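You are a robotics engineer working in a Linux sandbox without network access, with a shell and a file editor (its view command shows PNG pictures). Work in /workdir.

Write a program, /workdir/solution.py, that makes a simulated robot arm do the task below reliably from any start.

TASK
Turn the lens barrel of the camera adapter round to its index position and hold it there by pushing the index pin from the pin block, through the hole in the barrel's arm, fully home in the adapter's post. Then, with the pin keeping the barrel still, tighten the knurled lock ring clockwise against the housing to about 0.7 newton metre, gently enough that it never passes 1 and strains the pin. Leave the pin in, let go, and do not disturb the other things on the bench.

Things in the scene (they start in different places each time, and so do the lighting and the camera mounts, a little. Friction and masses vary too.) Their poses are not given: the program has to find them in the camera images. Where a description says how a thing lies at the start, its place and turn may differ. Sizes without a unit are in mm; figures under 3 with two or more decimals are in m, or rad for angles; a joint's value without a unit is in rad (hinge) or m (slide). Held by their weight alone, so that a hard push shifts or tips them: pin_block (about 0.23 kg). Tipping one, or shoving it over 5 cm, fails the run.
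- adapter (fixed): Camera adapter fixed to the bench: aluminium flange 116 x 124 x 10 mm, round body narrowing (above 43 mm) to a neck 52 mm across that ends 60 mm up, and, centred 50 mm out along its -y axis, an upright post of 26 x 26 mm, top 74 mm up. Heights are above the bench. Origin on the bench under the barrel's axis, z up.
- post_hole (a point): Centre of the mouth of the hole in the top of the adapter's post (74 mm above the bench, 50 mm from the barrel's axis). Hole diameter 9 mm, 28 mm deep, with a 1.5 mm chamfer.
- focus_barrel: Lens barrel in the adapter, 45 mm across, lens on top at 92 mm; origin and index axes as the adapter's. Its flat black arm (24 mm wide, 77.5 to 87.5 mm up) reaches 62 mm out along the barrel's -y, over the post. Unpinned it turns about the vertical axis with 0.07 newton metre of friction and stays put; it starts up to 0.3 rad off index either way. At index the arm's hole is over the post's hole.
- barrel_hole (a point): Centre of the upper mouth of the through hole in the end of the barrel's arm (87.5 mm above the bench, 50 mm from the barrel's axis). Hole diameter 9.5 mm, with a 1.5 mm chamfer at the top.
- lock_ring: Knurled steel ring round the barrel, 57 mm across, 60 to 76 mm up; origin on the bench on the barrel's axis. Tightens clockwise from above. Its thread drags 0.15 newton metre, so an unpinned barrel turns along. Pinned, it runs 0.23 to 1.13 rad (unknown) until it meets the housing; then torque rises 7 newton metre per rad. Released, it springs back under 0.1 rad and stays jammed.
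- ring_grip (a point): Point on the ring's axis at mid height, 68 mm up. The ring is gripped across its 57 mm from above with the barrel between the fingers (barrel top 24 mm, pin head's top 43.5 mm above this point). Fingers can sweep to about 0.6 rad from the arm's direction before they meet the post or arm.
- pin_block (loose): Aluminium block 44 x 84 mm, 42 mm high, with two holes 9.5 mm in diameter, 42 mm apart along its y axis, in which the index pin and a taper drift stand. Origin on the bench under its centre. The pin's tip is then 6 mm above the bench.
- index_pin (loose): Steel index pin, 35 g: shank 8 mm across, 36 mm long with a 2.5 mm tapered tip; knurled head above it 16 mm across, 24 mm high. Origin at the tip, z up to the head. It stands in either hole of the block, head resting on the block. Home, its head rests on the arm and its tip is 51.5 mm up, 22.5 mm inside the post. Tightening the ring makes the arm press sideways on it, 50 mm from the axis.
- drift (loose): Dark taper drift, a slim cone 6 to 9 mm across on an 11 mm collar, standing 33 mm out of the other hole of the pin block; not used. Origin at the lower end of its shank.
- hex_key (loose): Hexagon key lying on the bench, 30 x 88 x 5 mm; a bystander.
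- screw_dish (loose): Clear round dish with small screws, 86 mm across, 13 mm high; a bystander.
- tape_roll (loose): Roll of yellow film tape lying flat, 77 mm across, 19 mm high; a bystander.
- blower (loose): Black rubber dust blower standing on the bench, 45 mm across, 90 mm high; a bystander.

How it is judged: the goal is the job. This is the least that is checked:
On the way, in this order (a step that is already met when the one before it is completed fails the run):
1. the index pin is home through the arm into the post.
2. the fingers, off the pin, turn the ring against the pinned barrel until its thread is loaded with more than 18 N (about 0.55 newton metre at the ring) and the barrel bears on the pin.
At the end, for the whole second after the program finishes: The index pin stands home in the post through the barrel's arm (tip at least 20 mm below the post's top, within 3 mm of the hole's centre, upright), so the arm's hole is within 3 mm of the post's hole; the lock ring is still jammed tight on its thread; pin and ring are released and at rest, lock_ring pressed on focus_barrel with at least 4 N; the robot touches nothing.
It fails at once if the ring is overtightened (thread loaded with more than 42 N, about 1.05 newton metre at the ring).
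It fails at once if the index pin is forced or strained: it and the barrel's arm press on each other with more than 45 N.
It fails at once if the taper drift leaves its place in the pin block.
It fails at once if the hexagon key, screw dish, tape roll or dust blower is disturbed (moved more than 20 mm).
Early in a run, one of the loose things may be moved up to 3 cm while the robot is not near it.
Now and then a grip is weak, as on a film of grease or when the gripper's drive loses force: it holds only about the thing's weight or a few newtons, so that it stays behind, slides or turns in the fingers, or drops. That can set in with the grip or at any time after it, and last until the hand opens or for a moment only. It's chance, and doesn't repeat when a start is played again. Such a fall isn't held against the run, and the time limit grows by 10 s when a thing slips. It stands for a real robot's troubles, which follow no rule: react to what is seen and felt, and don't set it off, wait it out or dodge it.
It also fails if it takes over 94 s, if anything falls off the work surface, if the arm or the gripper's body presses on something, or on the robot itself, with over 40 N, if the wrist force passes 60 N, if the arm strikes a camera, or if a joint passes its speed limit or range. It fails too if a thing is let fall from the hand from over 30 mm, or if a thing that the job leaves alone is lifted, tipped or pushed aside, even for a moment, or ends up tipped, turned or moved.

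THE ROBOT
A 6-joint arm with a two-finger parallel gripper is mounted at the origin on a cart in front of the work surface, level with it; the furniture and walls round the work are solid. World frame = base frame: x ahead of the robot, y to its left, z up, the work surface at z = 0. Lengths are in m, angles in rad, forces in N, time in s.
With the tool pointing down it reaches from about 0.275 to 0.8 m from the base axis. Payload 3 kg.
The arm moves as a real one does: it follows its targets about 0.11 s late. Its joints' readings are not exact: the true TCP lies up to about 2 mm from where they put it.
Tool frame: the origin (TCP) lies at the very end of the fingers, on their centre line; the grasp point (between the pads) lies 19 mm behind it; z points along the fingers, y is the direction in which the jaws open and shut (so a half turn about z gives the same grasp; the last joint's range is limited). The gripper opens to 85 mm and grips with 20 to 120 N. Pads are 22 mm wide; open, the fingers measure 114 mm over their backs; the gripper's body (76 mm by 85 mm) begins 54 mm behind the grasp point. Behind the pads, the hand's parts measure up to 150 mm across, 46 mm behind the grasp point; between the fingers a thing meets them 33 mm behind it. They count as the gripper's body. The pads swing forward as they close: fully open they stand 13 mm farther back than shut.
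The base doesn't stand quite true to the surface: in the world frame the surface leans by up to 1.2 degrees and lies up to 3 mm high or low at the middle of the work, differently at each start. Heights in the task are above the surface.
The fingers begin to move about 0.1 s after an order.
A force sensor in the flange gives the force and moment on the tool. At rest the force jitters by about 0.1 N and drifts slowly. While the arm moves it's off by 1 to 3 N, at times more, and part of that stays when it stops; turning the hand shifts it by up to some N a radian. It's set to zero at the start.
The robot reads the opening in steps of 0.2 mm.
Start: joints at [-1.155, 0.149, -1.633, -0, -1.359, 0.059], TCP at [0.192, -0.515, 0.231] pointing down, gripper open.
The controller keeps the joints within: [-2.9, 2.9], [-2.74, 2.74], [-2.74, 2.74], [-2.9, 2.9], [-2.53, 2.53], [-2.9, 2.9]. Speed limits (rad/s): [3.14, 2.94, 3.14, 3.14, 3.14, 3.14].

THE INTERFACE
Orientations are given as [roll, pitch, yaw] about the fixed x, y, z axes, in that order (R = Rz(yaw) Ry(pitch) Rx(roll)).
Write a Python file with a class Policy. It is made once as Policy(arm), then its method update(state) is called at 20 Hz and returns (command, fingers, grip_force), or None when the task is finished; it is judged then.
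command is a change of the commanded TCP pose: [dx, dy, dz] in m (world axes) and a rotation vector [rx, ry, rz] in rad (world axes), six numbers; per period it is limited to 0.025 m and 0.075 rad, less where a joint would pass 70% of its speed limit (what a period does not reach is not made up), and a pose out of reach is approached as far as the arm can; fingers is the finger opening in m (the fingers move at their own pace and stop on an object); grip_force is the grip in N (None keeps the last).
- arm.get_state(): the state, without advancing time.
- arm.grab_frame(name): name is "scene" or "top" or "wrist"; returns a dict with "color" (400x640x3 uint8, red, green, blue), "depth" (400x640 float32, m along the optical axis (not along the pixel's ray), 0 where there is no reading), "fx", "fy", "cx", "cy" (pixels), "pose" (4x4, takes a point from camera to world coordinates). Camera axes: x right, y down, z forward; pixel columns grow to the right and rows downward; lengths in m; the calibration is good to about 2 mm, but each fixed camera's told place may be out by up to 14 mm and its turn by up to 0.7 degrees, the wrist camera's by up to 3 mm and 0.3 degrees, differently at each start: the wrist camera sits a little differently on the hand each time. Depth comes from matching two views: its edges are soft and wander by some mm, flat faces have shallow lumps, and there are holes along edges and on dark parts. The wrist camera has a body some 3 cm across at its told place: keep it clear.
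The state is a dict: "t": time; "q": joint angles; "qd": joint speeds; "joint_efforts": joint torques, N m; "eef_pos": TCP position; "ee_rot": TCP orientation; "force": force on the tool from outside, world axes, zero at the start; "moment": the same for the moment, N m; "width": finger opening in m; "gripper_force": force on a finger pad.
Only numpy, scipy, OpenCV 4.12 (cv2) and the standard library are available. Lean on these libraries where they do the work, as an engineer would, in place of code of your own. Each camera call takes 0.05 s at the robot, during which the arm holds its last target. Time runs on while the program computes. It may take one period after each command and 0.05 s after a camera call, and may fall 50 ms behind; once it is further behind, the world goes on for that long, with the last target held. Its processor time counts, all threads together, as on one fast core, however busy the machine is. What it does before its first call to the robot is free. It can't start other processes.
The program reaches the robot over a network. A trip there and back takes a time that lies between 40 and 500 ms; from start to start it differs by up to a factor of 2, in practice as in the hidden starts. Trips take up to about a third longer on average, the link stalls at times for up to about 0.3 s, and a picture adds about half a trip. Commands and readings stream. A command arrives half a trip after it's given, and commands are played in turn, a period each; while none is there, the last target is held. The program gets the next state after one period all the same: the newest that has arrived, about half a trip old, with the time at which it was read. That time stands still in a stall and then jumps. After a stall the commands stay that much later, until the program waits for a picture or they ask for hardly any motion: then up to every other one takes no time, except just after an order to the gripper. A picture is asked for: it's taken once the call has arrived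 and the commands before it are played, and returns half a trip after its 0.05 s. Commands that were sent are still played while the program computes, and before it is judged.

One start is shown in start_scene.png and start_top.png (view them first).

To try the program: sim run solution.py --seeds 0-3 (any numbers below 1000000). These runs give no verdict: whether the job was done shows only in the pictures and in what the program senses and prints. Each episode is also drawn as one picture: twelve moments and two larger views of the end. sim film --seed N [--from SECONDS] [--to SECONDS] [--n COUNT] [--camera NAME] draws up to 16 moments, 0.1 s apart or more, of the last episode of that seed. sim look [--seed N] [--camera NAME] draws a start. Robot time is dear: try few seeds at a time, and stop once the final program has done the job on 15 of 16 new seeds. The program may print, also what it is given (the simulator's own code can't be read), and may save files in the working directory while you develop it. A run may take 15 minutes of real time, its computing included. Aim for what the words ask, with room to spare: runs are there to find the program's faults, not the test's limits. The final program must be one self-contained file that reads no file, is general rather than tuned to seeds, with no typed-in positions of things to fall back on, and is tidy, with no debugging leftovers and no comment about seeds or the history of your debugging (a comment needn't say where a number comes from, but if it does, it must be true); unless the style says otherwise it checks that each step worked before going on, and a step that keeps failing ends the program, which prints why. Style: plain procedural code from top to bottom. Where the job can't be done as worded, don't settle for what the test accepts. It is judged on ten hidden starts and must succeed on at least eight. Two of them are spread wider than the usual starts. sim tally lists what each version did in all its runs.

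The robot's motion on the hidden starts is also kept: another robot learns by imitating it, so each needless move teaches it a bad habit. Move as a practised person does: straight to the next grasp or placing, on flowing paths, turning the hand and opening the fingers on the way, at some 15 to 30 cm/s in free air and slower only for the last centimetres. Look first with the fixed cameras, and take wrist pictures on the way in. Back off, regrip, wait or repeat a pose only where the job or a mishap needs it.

View /workdir/start_scene.png

View /workdir/start_top.png

```bash
cd /workdir; ls -la; sim --help; sim run --help; sim look --help; sim film --help; nproc; python3 -V
```

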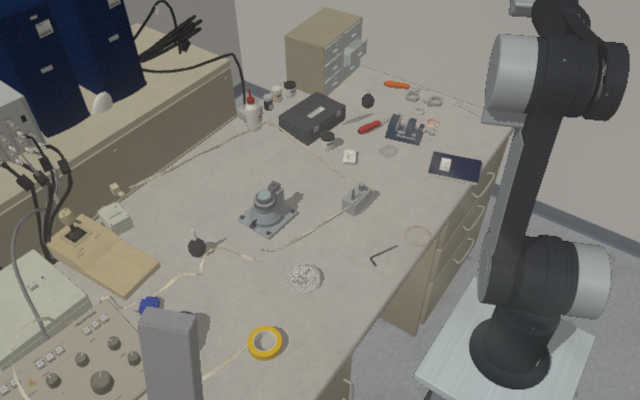

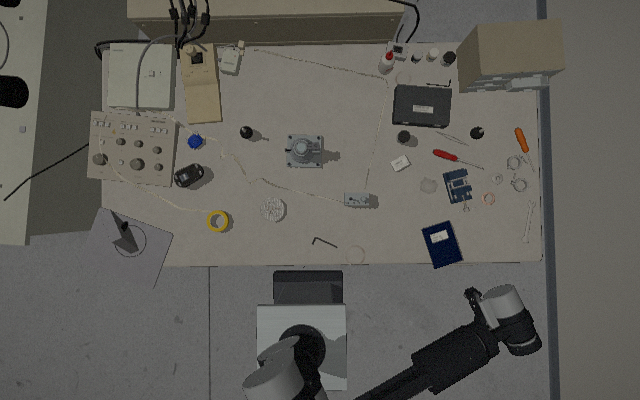

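```text
total 772
drwxr-xr-x  3 agent agent   4096 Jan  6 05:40 .
drwxr-xr-x 23 root  root    4096 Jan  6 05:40 ..
drwxr-xr-x  2 agent agent   4096 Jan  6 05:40 pics
-rw-r--r--  1 agent agent 356318 Jan  1  1970 start_scene.png
-rw-r--r--  1 agent agent 419552 Jan  1  1970 start_top.png
usage: sim [-h] {run,look,film,tally} ...

positional arguments:
  {run,look,film,tally}

options:
  -h, --help            show this help message and exit
usage: sim run [-h] [--seeds SEEDS] [--film] program

positional arguments:
  program

options:
  -h, --help     show this help message and exit
  --seeds SEEDS
  --film
usage: sim look [-h] [--seed SEED] [--camera CAMERA]

options:
  -h, --help       show this help message and exit
  --seed SEED
  --camera CAMERA
usage: sim film [-h] [--seed SEED] [--from START] [--to STOP] [--n N]
                [--camera CAMERA]

options:
  -h, --help       show this help message and exit
  --seed SEED
  --from START
  --to STOP
  --n N
  --camera CAMERA
4
Python 3.13.15
```

```bash
cd /workdir; mkdir -p dev data; cat > dev/probe0.py <<'E'
import numpy as np, pickle, time, os
class Policy:
    def __init__(s, arm):
        s.arm=arm
        st=arm.get_state(); print(st)
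        d={}
        for n in ("top","scene","wrist"):
            d[n]=arm.grab_frame(n); print(n, arm.get_state()['t'], {k:v for k,v in d[n].items() if k not in('color','depth')})
        d['st']=st
        k=len(os.listdir('/workdir/data'))
        pickle.dump(d,open(f'/workdir/data/p0_{k}.pkl','wb'))
    def update(s,st):
        return None
E
time sim run dev/probe0.py --seeds 0-5; ls data pics; sim tally; python3 -c "import scipy,cv2,numpy;print(scipy.__version__,numpy.__version__)"; python3 -c "import matplotlib"
```

```text
seed 0: ran (2.45 s)
  peaks (forces smoothed over 0.04 s; joint_speed as a share of its limit): {'wrist_N': 0.01, 'joint_speed': 0.0}
  printed:
    {'t': 0.0, 'q': array([-1.15509608e+00,  1.49599789e-01, -1.63354233e+00,  8.22971548e-05,
           -1.35950401e+00,  5.88946473e-02]), 'qd': array([ 0.00102015, -0.0009446 , -0.00263521, -0.00026083, -0.00219839,
            0.00017498]), 'joint_efforts': array([-1.45314841e-01, -2.50203694e+01,  2.54445669e+01, -7.13896605e-01,
            2.07051255e-02,  3.22017456e-03]), 'eef_pos': array([ 0.19204176, -0.51511856,  0.2307542 ]), 'ee_rot': array([-3.14157435e+00,  1.05638710e-03, -1.21400802e+00]), 'force': array([0., 0., 0.]), 'moment': array([-5.39419678e-05, -7.58980720e-04,  4.59115331e-04]), 'gripper_force': 0.0, 'width': 0.08537399999999999}
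    top 0.2667 {'fx': 400.26833578033836, 'fy': 400.26833578033836, 'cx': 316.53503534152566, 'cy': 194.71318613907013, 'pose': array([[-0.0030013 , -0.99880147,  0.04885301,  0.49703395],
           [-0.99994253,  0.00350037,  0.01013338, -0.06696571],
           [-0.01029224, -0.04881979, -0.99875457,  1.41902413],
           [ 0.        ,  0.        ,  0.        ,  1.        ]])}
    scene 0.6583 {'fx': 529.0821582945987, 'fy': 529.0821582945987, 'cx': 321.2097329138299, 'cy': 200.20926940141962, 'pose': array([[-0.83903914, -0.38254876,  0.38687177, -0.01208983],
           [-0.54357115,  0.61988045, -0.56593165,  0.69019273],
           [-0.02331779, -0.68513114, -0.72804643,  1.07450549],
           [ 0.        ,  0.        ,  0.        ,  1.        ]])}
    wrist 1.025 {'fx': 307.32462066190044, 'fy': 307.32462066190044, 'cx': 317.13328899341303, 'cy': 202.31560158897662, 'pose': array([[-9.37163492e-01, -3.35122333e-01, -9.70443790e-02,
             2.00199515e-01],
           [-3.48890322e-01,  9.00470283e-01,  2.59670586e-01,
            -5.87420832e-01],
           [ 3.64166807e-04,  2.77211638e-01, -9.60808813e-01,
             3.73927164e-01],
           [ 0.00000000e+00,  0.00000000e+00,  0.00000000e+00,
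             1.00000000e+00]])}
seed 1: ran (2.38 s)
  peaks (forces smoothed over 0.04 s; joint_speed as a share of its limit): {'wrist_N': 0.02, 'joint_speed': 0.0}
  printed:
    {'t': 0.0, 'q': array([-1.15511507e+00,  1.49604552e-01, -1.63354504e+00,  7.46618272e-05,
           -1.35950141e+00,  5.89012318e-02]), 'qd': array([-0.00043906,  0.00044831, -0.00182236,  0.00024006,  0.00192685,
            0.00173871]), 'joint_efforts': array([ 3.85069225e-01, -2.51526393e+01,  2.01970678e+01, -6.69287584e-01,
            1.94032981e-02,  7.44450291e-03]), 'eef_pos': array([ 0.19202961, -0.51512272,  0.23075063]), 'ee_rot': array([-3.14158210e+00,  1.06080787e-03, -1.21403200e+00]), 'force': array([0., 0., 0.]), 'moment': array([0.00879702, 0.00586434, 0.00331481]), 'gripper_force': 0.0, 'width': 0.08537399999999999}
    top 0.2417 {'fx': 400.26833578033836, 'fy': 400.26833578033836, 'cx': 316.53503534152566, 'cy': 194.71318613907013, 'pose': array([[-0.01900264, -0.9997776 ,  0.00914555,  0.50970153],
           [-0.99981727,  0.01898276, -0.00225607, -0.05730116],
           [ 0.00208196, -0.00918675, -0.99995563,  1.4060799 ],
           [ 0.        ,  0.        ,  0.        ,  1.        ]])}
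    scene 0.625 {'fx': 529.0821582945987, 'fy': 529.0821582945987, 'cx': 321.2097329138299, 'cy': 200.20926940141962, 'pose': array([[-0.80960222, -0.42941397,  0.40018482,  0.02475645],
           [-0.58693438,  0.58383436, -0.56093268,  0.72398932],
           [ 0.00723068, -0.68901457, -0.72471142,  1.06593584],
           [ 0.        ,  0.        ,  0.        ,  1.        ]])}
    wrist 0.975 {'fx': 307.32462066190044, 'fy': 307.32462066190044, 'cx': 317.13328899341303, 'cy': 202.31560158897662, 'pose': array([[-9.37170709e-01, -3.35102488e-01, -9.70432138e-02,
             2.00184599e-01],
           [-3.48870931e-01,  9.00477864e-01,  2.59670348e-01,
            -5.87426727e-01],
           [ 3.69086308e-04,  2.77211000e-01, -9.60808995e-01,
             3.73927142e-01],
           [ 0.00000000e+00,  0.00000000e+00,  0.00000000e+00,
             1.00000000e+00]])}
seed 2: ran (2.33 s)
  peaks (forces smoothed over 0.04 s; joint_speed as a share of its limit): {'wrist_N': 0.03, 'joint_speed': 0.0}
  printed:
    {'t': 0.0, 'q': array([-1.15508532e+00,  1.49601635e-01, -1.63354464e+00,  8.33426218e-05,
           -1.35950610e+00,  5.89030341e-02]), 'qd': array([-0.00061284, -0.00084817,  0.00127878,  0.00085613,  0.00208884,
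           -0.00177832]), 'joint_efforts': array([-2.61896220e-01, -2.50115067e+01,  2.02300241e+01, -7.24307213e-01,
            2.34920460e-02, -5.70503650e-03]), 'eef_pos': array([ 0.1920469 , -0.51511475,  0.230752  ]), 'ee_rot': array([-3.14157371e+00,  1.06267934e-03, -1.21400586e+00]), 'force': array([0., 0., 0.]), 'moment': array([-0.00013504,  0.00127801,  0.00096374]), 'gripper_force': 0.0, 'width': 0.08537399999999999}
    top 0.2333 {'fx': 400.26833578033836, 'fy': 400.26833578033836, 'cx': 316.53503534152566, 'cy': 194.71318613907013, 'pose': array([[-0.03064607, -0.99804064,  0.05454999,  0.47463349],
           [-0.99932205,  0.03170803,  0.0187096 , -0.09021065],
           [-0.02040261, -0.05393963, -0.99833574,  1.44219527],
           [ 0.        ,  0.        ,  0.        ,  1.        ]])}
    scene 0.5583 {'fx': 529.0821582945987, 'fy': 529.0821582945987, 'cx': 321.2097329138299, 'cy': 200.20926940141962, 'pose': array([[-0.81540508, -0.41441614,  0.40419527, -0.02345375],
           [-0.57873855,  0.59959098, -0.5527679 ,  0.69343389],
           [-0.0132759 , -0.68465314, -0.72874813,  1.0718596 ],
           [ 0.        ,  0.        ,  0.        ,  1.        ]])}
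    wrist 0.9333 {'fx': 307.32462066190044, 'fy': 307.32462066190044, 'cx': 317.13328899341303, 'cy': 202.31560158897662, 'pose': array([[-9.37161858e-01, -3.35126903e-01, -9.70443733e-02,
             2.00198460e-01],
           [-3.48894712e-01,  9.00468665e-01,  2.59670298e-01,
            -5.87421265e-01],
           [ 3.62914390e-04,  2.77211368e-01, -9.60808891e-01,
             3.73928526e-01],
           [ 0.00000000e+00,  0.00000000e+00,  0.00000000e+00,
             1.00000000e+00]])}
seed 3: ran (2.33 s)
  peaks (forces smoothed over 0.04 s; joint_speed as a share of its limit): {'wrist_N': 0.02, 'joint_speed': 0.0}
  printed:
    {'t': 0.0, 'q': array([-1.15507857e+00,  1.49608761e-01, -1.63354408e+00,  8.54513410e-05,
           -1.35949499e+00,  5.88999898e-02]), 'qd': array([-0.00093807,  0.0010797 ,  0.00042351,  0.00133779, -0.00091726,
           -0.00128928]), 'joint_efforts': array([-4.95712720e-01, -2.54019920e+01,  2.01328437e+01, -7.38260064e-01,
           -4.01004253e-03, -1.15122735e-03]), 'eef_pos': array([ 0.19205234, -0.51511629,  0.23074826]), 'ee_rot': array([-3.14157138e+00,  1.05827306e-03, -1.21399652e+00]), 'force': array([0., 0., 0.]), 'moment': array([-0.0069254 ,  0.00108471,  0.00527941]), 'gripper_force': 0.0, 'width': 0.08537399999999999}
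    top 0.25 {'fx': 400.26833578033836, 'fy': 400.26833578033836, 'cx': 316.53503534152566, 'cy': 194.71318613907013, 'pose': array([[-0.01218282, -0.99851388,  0.05311878,  0.46554623],
           [-0.99991656,  0.01239368,  0.00364194, -0.0783795 ],
           [-0.00429486, -0.05306998, -0.99858156,  1.4326561 ],
           [ 0.        ,  0.        ,  0.        ,  1.        ]])}
    scene 0.6 {'fx': 529.0821582945987, 'fy': 529.0821582945987, 'cx': 321.2097329138299, 'cy': 200.20926940141962, 'pose': array([[-0.80333648, -0.42173116,  0.42046799, -0.02865978],
           [-0.59551823,  0.57235296, -0.56371103,  0.71560735],
           [-0.0029216 , -0.70324599, -0.7109406 ,  1.05952583],
           [ 0.        ,  0.        ,  0.        ,  1.        ]])}
    wrist 0.9333 {'fx': 307.32462066190044, 'fy': 307.32462066190044, 'cx': 317.13328899341303, 'cy': 202.31560158897662, 'pose': array([[-9.37158881e-01, -3.35135274e-01, -9.70442136e-02,
             2.00207883e-01],
           [-3.48902710e-01,  9.00465644e-01,  2.59670026e-01,
            -5.87419796e-01],
           [ 3.60394925e-04,  2.77211061e-01, -9.60808981e-01,
             3.73924808e-01],
           [ 0.00000000e+00,  0.00000000e+00,  0.00000000e+00,
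             1.00000000e+00]])}
seed 4: ran (2.23 s)
  peaks (forces smoothed over 0.04 s; joint_speed as a share of its limit): {'wrist_N': 0.02, 'joint_speed': 0.0}
  printed:
    {'t': 0.0, 'q': array([-1.15511200e+00,  1.49606940e-01, -1.63354327e+00,  7.94291206e-05,
           -1.35949950e+00,  5.88996679e-02]), 'qd': array([-0.00010025,  0.00044334, -0.0010027 , -0.00081178, -0.00110656,
            0.00042449]), 'joint_efforts': array([ 3.15366326e-01, -2.52808611e+01,  2.01644437e+01, -6.74273514e-01,
           -5.19662733e-03, -4.31125376e-03]), 'eef_pos': array([ 0.19203303, -0.51512261,  0.23074995]), 'ee_rot': array([-3.14157737e+00,  1.05979123e-03, -1.21402835e+00]), 'force': array([0., 0., 0.]), 'moment': array([ 0.00122851, -0.00229773,  0.01075224]), 'gripper_force': 0.0, 'width': 0.08537399999999999}
    top 0.2167 {'fx': 400.26833578033836, 'fy': 400.26833578033836, 'cx': 316.53503534152566, 'cy': 194.71318613907013, 'pose': array([[-0.03809739, -0.99848526,  0.03969603,  0.50669739],
           [-0.99922913,  0.03768902, -0.01098576, -0.05685637],
           [ 0.00947301, -0.04008395, -0.99915141,  1.40202277],
           [ 0.        ,  0.        ,  0.        ,  1.        ]])}
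    scene 0.525 {'fx': 529.0821582945987, 'fy': 529.0821582945987, 'cx': 321.2097329138299, 'cy': 200.20926940141962, 'pose': array([[-0.81521212, -0.43103035,  0.38683592,  0.01091926],
           [-0.57876994,  0.58170663, -0.57152669,  0.73396662],
           [ 0.02132033, -0.68980448, -0.72368171,  1.09347372],
           [ 0.        ,  0.        ,  0.        ,  1.        ]])}
    wrist 0.8333 {'fx': 307.32462066190044, 'fy': 307.32462066190044, 'cx': 317.13328899341303, 'cy': 202.31560158897662, 'pose': array([[-9.37169676e-01, -3.35105346e-01, -9.70433145e-02,
             2.00186638e-01],
           [-3.48873705e-01,  9.00476788e-01,  2.59670352e-01,
            -5.87426895e-01],
           [ 3.68328983e-04,  2.77211040e-01, -9.60808984e-01,
             3.73926357e-01],
           [ 0.00000000e+00,  0.00000000e+00,  0.00000000e+00,
             1.00000000e+00]])}
seed 5: ran (2.59 s)
  peaks (forces smoothed over 0.04 s; joint_speed as a share of its limit): {'wrist_N': 0.02, 'joint_speed': 0.0}
  printed:
    {'t': 0.0, 'q': array([-1.15508890e+00,  1.49596549e-01, -1.63354676e+00,  7.87285674e-05,
           -1.35950408e+00,  5.88966496e-02]), 'qd': array([ 7.26791690e-04,  2.28990619e-03, -1.03181570e-03, -1.92467426e-03,
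            5.14997713e-04, -7.42561501e-05]), 'joint_efforts': array([-2.28593213e-01, -2.49062980e+01,  2.02495053e+01, -7.13241163e-01,
            2.58684625e-02,  3.74484799e-03]), 'eef_pos': array([ 0.19204376, -0.51511608,  0.23075397]), 'ee_rot': array([-3.14157791e+00,  1.05743707e-03, -1.21400209e+00]), 'force': array([0., 0., 0.]), 'moment': array([-0.01034785, -0.00363945, -0.00088282]), 'gripper_force': 0.0, 'width': 0.08537399999999999}
    top 0.2833 {'fx': 400.26833578033836, 'fy': 400.26833578033836, 'cx': 316.53503534152566, 'cy': 194.71318613907013, 'pose': array([[-0.02527177, -0.99794758,  0.05883855,  0.46771832],
           [-0.99957519,  0.02608008,  0.01301053, -0.08764336],
           [-0.01451834, -0.05848475, -0.99818272,  1.42991159],
           [ 0.        ,  0.        ,  0.        ,  1.        ]])}
    scene 0.725 {'fx': 529.0821582945987, 'fy': 529.0821582945987, 'cx': 321.2097329138299, 'cy': 200.20926940141962, 'pose': array([[-0.81031821, -0.40765834,  0.4209502 , -0.00134873],
           [-0.5858234 ,  0.58069054, -0.56534011,  0.71647679],
           [-0.01397619, -0.70470787, -0.70935991,  1.07404826],
           [ 0.        ,  0.        ,  0.        ,  1.        ]])}
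    wrist 1.1667 {'fx': 307.32462066190044, 'fy': 307.32462066190044, 'cx': 317.13328899341303, 'cy': 202.31560158897662, 'pose': array([[-9.37162311e-01, -3.35125537e-01, -9.70447176e-02,
             2.00198404e-01],
           [-3.48893494e-01,  9.00469209e-01,  2.59670048e-01,
            -5.87420469e-01],
           [ 3.63715784e-04,  2.77211253e-01, -9.60808924e-01,
             3.73929248e-01],
           [ 0.00000000e+00,  0.00000000e+00,  0.00000000e+00,
             1.00000000e+00]])}
6 run
data:
p0_0.pkl
p0_1.pkl
p0_2.pkl
p0_3.pkl
p0_4.pkl
p0_5.pkl

pics:
version 1, dev/probe0.py: 6 runs, on seeds 0-5; peak wrist force 0 N, highest fall 0 mm, largest shift of a thing to be left alone 0 mm
The program as it stands hasn't run.
1.16.1 2.3.5

real	0m13.276s
user	0m0.020s
sys	0m0.004s
Traceback (most recent call last):
  File "<string>", line 1, in <module>
    import matplotlib
ModuleNotFoundError: No module named 'matplotlib'
```

```bash
cd /workdir; cat > dev/u.py <<'E'
import numpy as np, cv2, pickle
def cloud(f):
    v,u=np.mgrid[:400,:640]; d=f['depth']
    P=np.stack([(u-f['cx'])/f['fx']*d,(v-f['cy'])/f['fy']*d,d],-1)
    return P@f['pose'][:3,:3].T+f['pose'][:3,3]
def hcol(z,valid,lo=-0.01,hi=0.12):
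    im=cv2.applyColorMap(np.uint8(np.clip((z-lo)/(hi-lo),0,1)*255),cv2.COLORMAP_TURBO); im[~valid]=0; return im
E
cat > dev/v0.py <<'E'
from u import *
for cam,box,sc in (('top',(200,70,460,270),2),('scene',(170,130,430,330),2)):
  rows=[]
  for k in range(6):
    f=pickle.load(open(f'../data/p0_{k}.pkl','rb'))[cam]
    W=cloud(f); x0,y0,x1,y1=box
    a=f['color'][y0:y1,x0:x1,::-1]; b=hcol(W[...,2],f['depth']>0)[y0:y1,x0:x1]
    rows.append(cv2.resize(np.hstack([a,b]),None,fx=sc,fy=sc,interpolation=cv2.INTER_NEAREST))
  cv2.imwrite(f'../pics/{cam}.png',np.hstack([np.vstack(rows[:3]),np.vstack(rows[3:])]))
f=pickle.load(open(f'../data/p0_0.pkl','rb'))['wrist']
cv2.imwrite('../pics/w.png',np.hstack([f['color'][...,::-1],hcol(f['depth'],f['depth']>0,0,0.5)]))
E
cd dev; python3 v0.py
```

View /workdir/pics/top.png

View /workdir/pics/scene.png

View /workdir/pics/w.png

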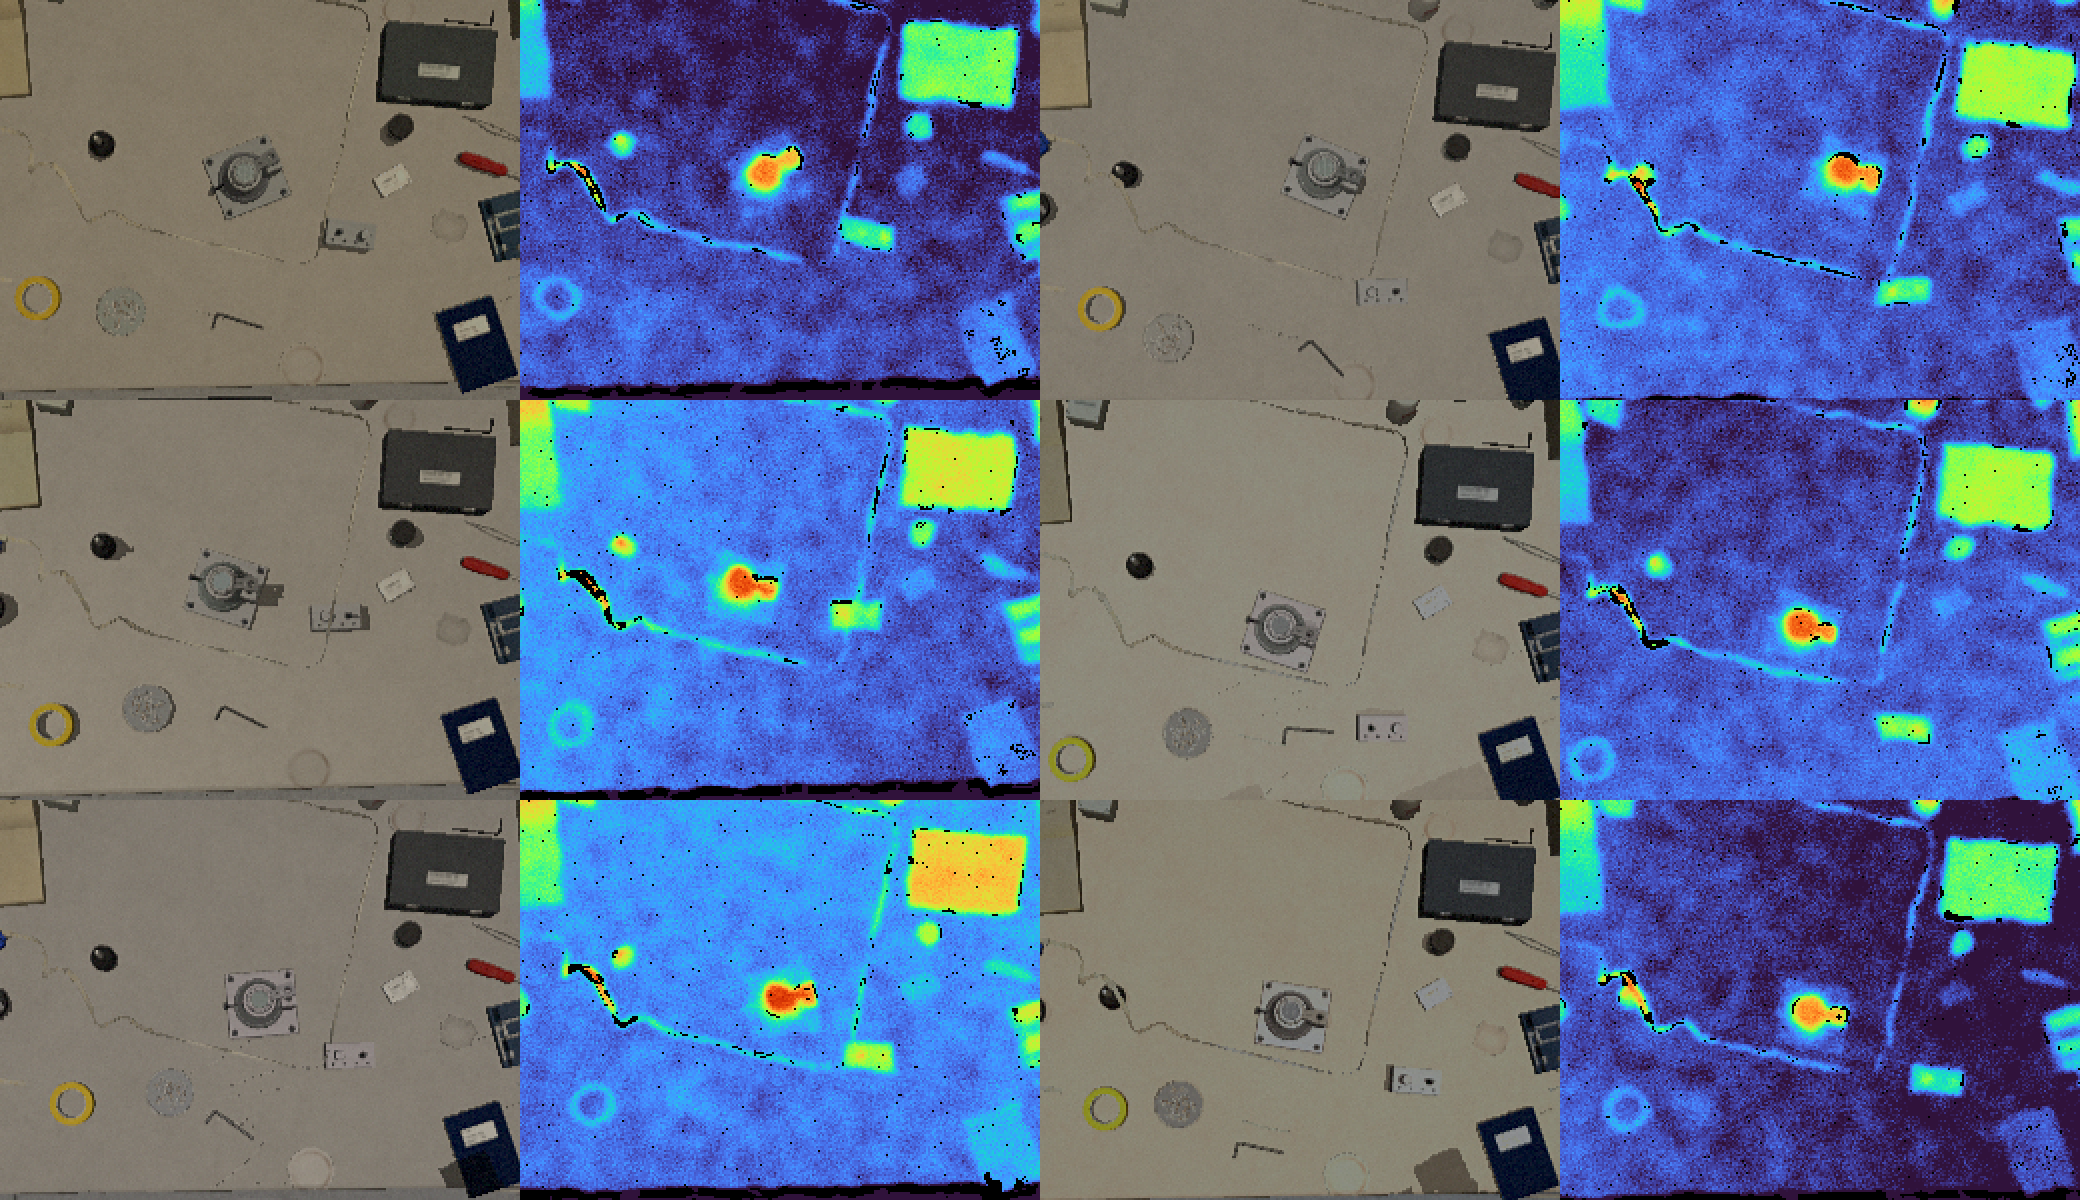

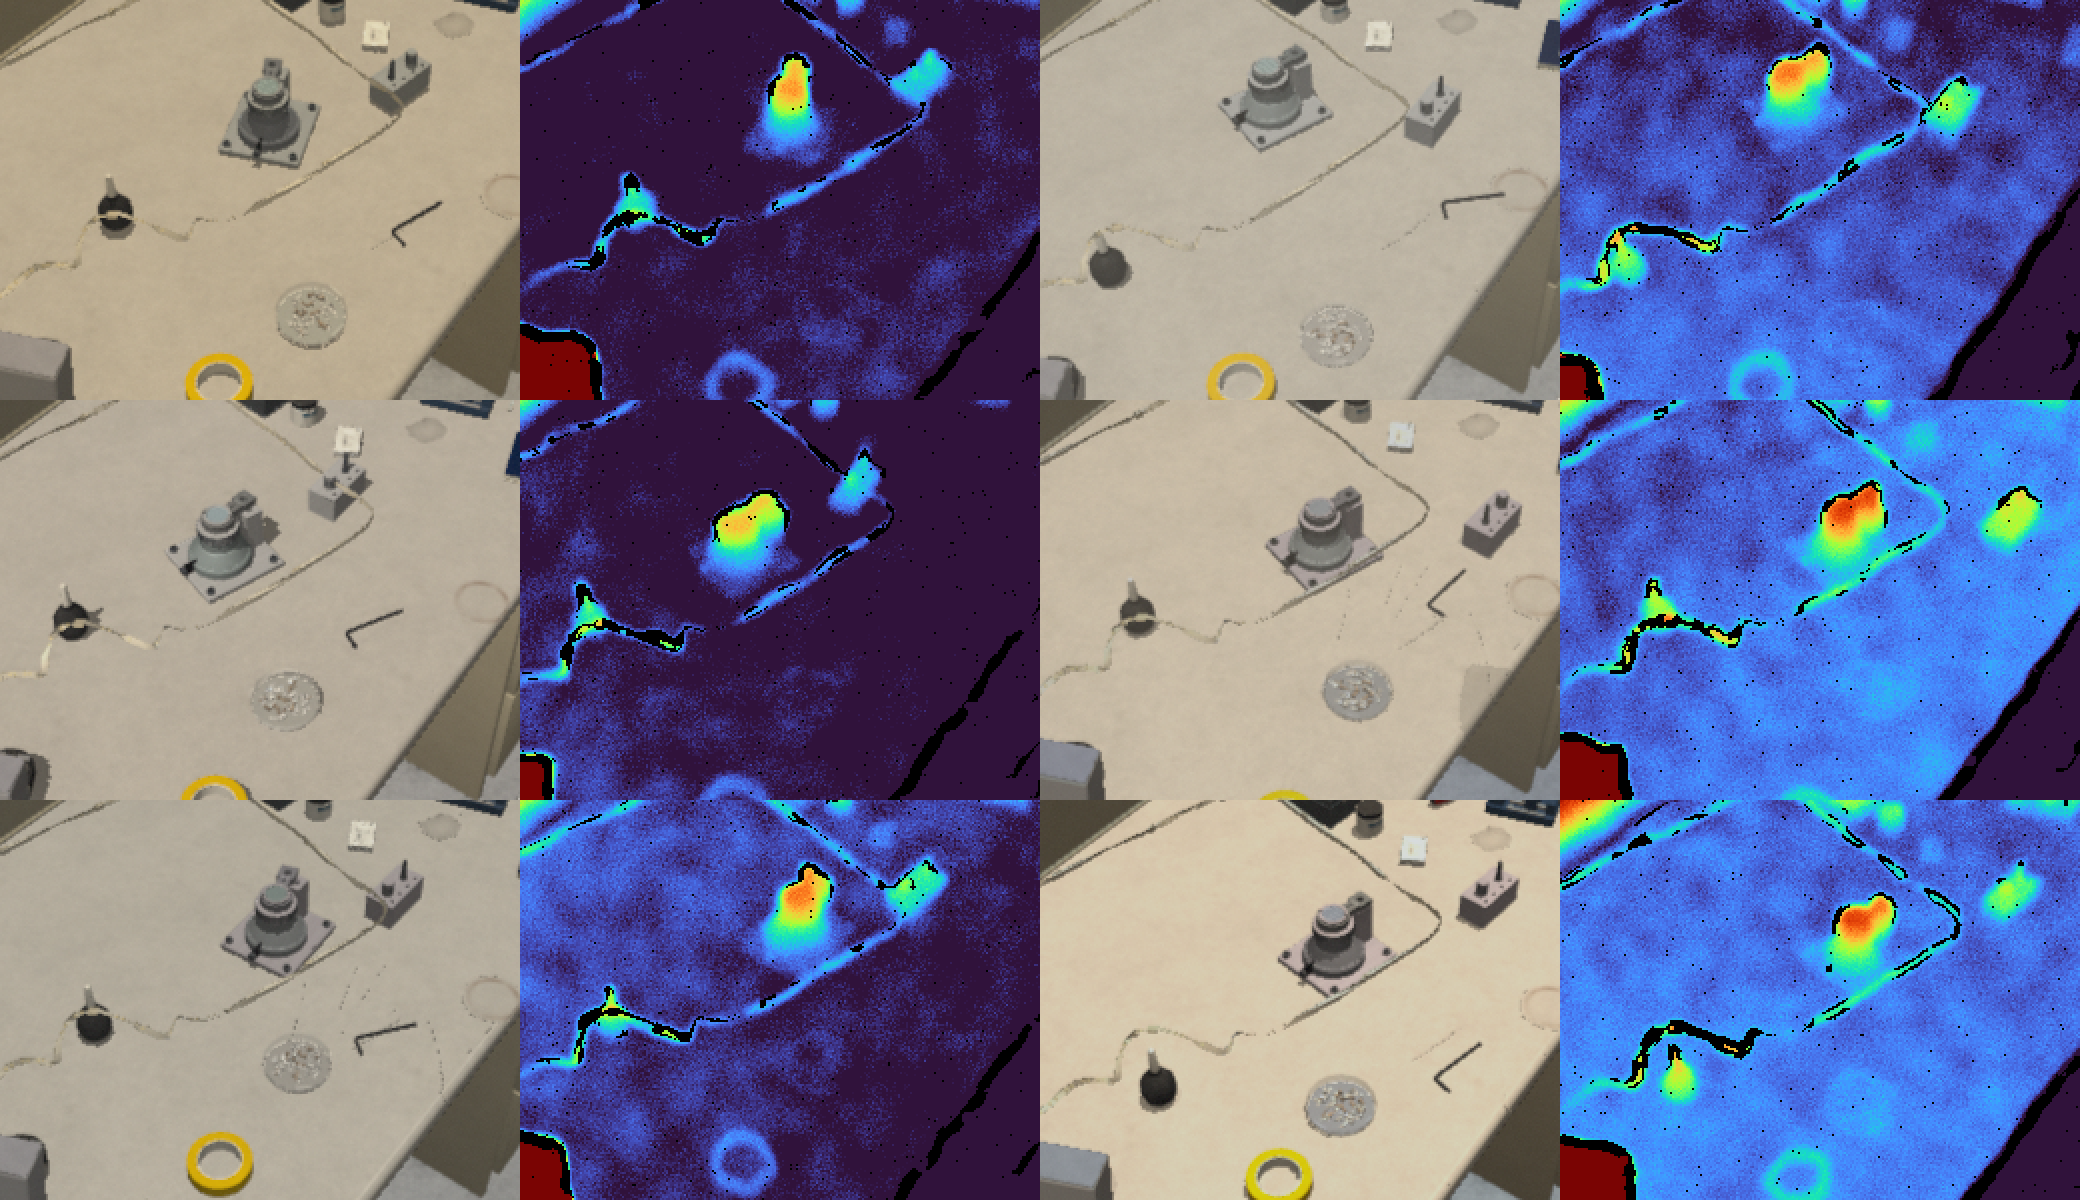

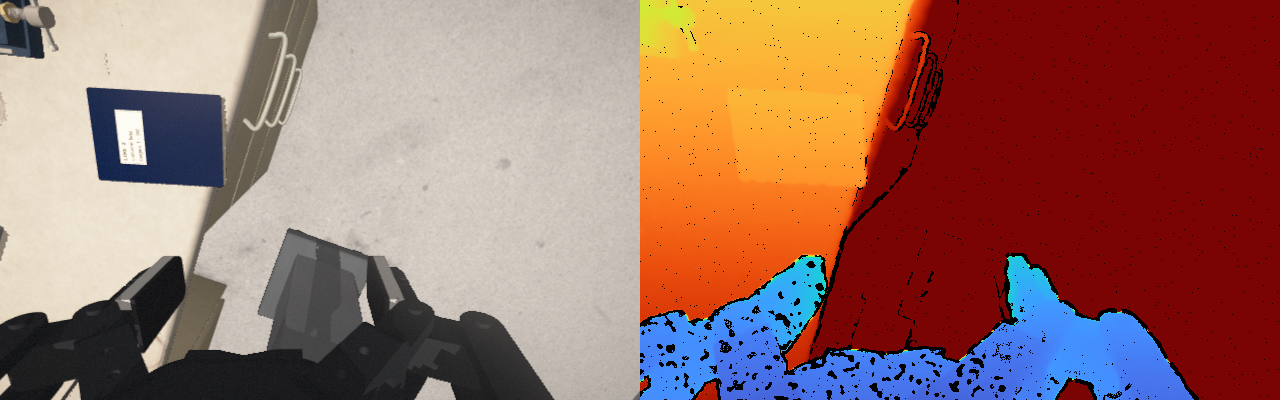

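```bash
cd /workdir/dev; cat > coarse.py <<'E'
import numpy as np, cv2
from scipy import ndimage
from u import cloud
CELL=0.004
def fit_plane(P,tols):
    c=np.array([0,0,np.median(P[:,2])]); A=np.c_[P[:,:2],np.ones(len(P))]
    for t in tols:
        m=np.abs(P[:,2]-A@c)<t
        c=np.linalg.lstsq(A[m],P[m,2],rcond=None)[0]
    return c
def hmap(f):
    P=cloud(f)[f['depth']>0]
    P=P[(P[:,0]>0.2)&(P[:,0]<0.84)&(abs(P[:,1])<0.56)&(P[:,2]>-0.05)]
    c=fit_plane(P[::7][P[::7,2]<0.05],(0.02,0.012,0.008,0.006))
    h=P[:,2]-P[:,:2]@c[:2]-c[2]
    ij=((P[:,:2]-[0.2,-0.56])/CELL).astype(int)
    H=np.full((160,280),-1.0,np.float32); np.maximum.at(H,tuple(ij.T),h)
    idx=ndimage.distance_transform_edt(H<-0.5,return_distances=False,return_indices=True)
    return np.clip(H[tuple(idx)],0,0.15),c
def ad(x,y):
    r=np.hypot(x,y)
    return np.select([r<0.0225,(abs(x)<0.013)&(y<0)&(y>-0.063),r<0.0285,r<0.04,(abs(x)<0.058)&(abs(y)<0.062)],[0.092,0.085,0.076,0.035,0.01],0)
def bl(x,y): return 0.044*((abs(x)<0.023)&(abs(y)<0.043))
def match(H,fn,rad,turns):
    n=int(rad/CELL); X,Y=np.mgrid[-n:n+1,-n:n+1]*CELL
    S=[]
    for a in turns:
        T=cv2.GaussianBlur(np.float32(fn(np.cos(a)*X+np.sin(a)*Y,-np.sin(a)*X+np.cos(a)*Y)),(0,0),1)
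        S.append(cv2.matchTemplate(H,T,cv2.TM_SQDIFF)/(T**2).sum())
    S=np.array(S); out=[]
    for _ in range(2):
        k,i,j=np.unravel_index(S.argmin(),S.shape)
        out.append((0.2+(i+n+.5)*CELL,-0.56+(j+n+.5)*CELL,turns[k],S[k,i,j])); S[:,max(0,i-15):i+15,max(0,j-15):j+15]=9
    return np.array(out)
def find(f):
    H,c=hmap(f)
    return match(H,ad,0.072,np.arange(-np.pi,np.pi,np.pi/24)),match(H,bl,0.056,np.arange(-np.pi/2,np.pi/2,np.pi/24)),c
if __name__=='__main__':
    import pickle,time
    np.set_printoptions(precision=3,suppress=True,linewidth=200)
    for k in range(6):
        f=pickle.load(open(f'../data/p0_{k}.pkl','rb'))['top']; t=time.time(); a,b,c=find(f); print(a.ravel(),b.ravel(),c,time.time()-t)
    ims=[pickle.load(open(f'../data/p0_{k}.pkl','rb'))['wrist']['color'][230:,100:500,::-1] for k in range(6)]
    cv2.imwrite('../pics/w.png',cv2.resize(np.vstack([np.hstack(ims[i:i+2]) for i in(0,2,4)]),None,fx=2,fy=2))
E
python3 coarse.py
```

View /workdir/pics/w.png

```text
[ 0.654 -0.082  0.524  0.058  0.542 -0.27   2.88   0.318] [ 0.546 -0.254 -0.262  0.098  0.61   0.402  0.785  0.244] [-0.02   0.008  0.01 ] 0.07105731964111328
[ 0.666 -0.046 -0.262  0.044  0.61  -0.23  -0.     0.267] [ 0.61  -0.242 -0.131  0.147  0.63   0.39   0.785  0.295] [0.006 0.017 0.007] 0.057634592056274414
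[ 0.626 -0.118  0.131  0.054  0.626  0.362 -2.618  0.312] [ 0.526 -0.274 -0.131  0.063  0.622  0.37   0.393  0.255] [ 0.017 -0.002  0.002] 0.05671977996826172
[ 0.698 -0.138 -0.262  0.068  0.634  0.378 -2.618  0.346] [ 0.494 -0.242  0.131  0.093  0.63   0.386  0.785  0.251] [-0.004  0.012  0.007] 0.05668234825134277
[ 0.602 -0.086 -0.262  0.032  0.618  0.378 -2.88   0.299] [ 0.422 -0.254 -0.131  0.066  0.614  0.386  0.393  0.325] [-0.016 -0.003  0.012] 0.05865216255187988
[ 0.614 -0.098 -0.131  0.043  0.63   0.374 -2.88   0.319] [ 0.49  -0.318 -0.131  0.068  0.626  0.378  0.393  0.295] [-0.003  0.017 -0.001] 0.05566573143005371
```

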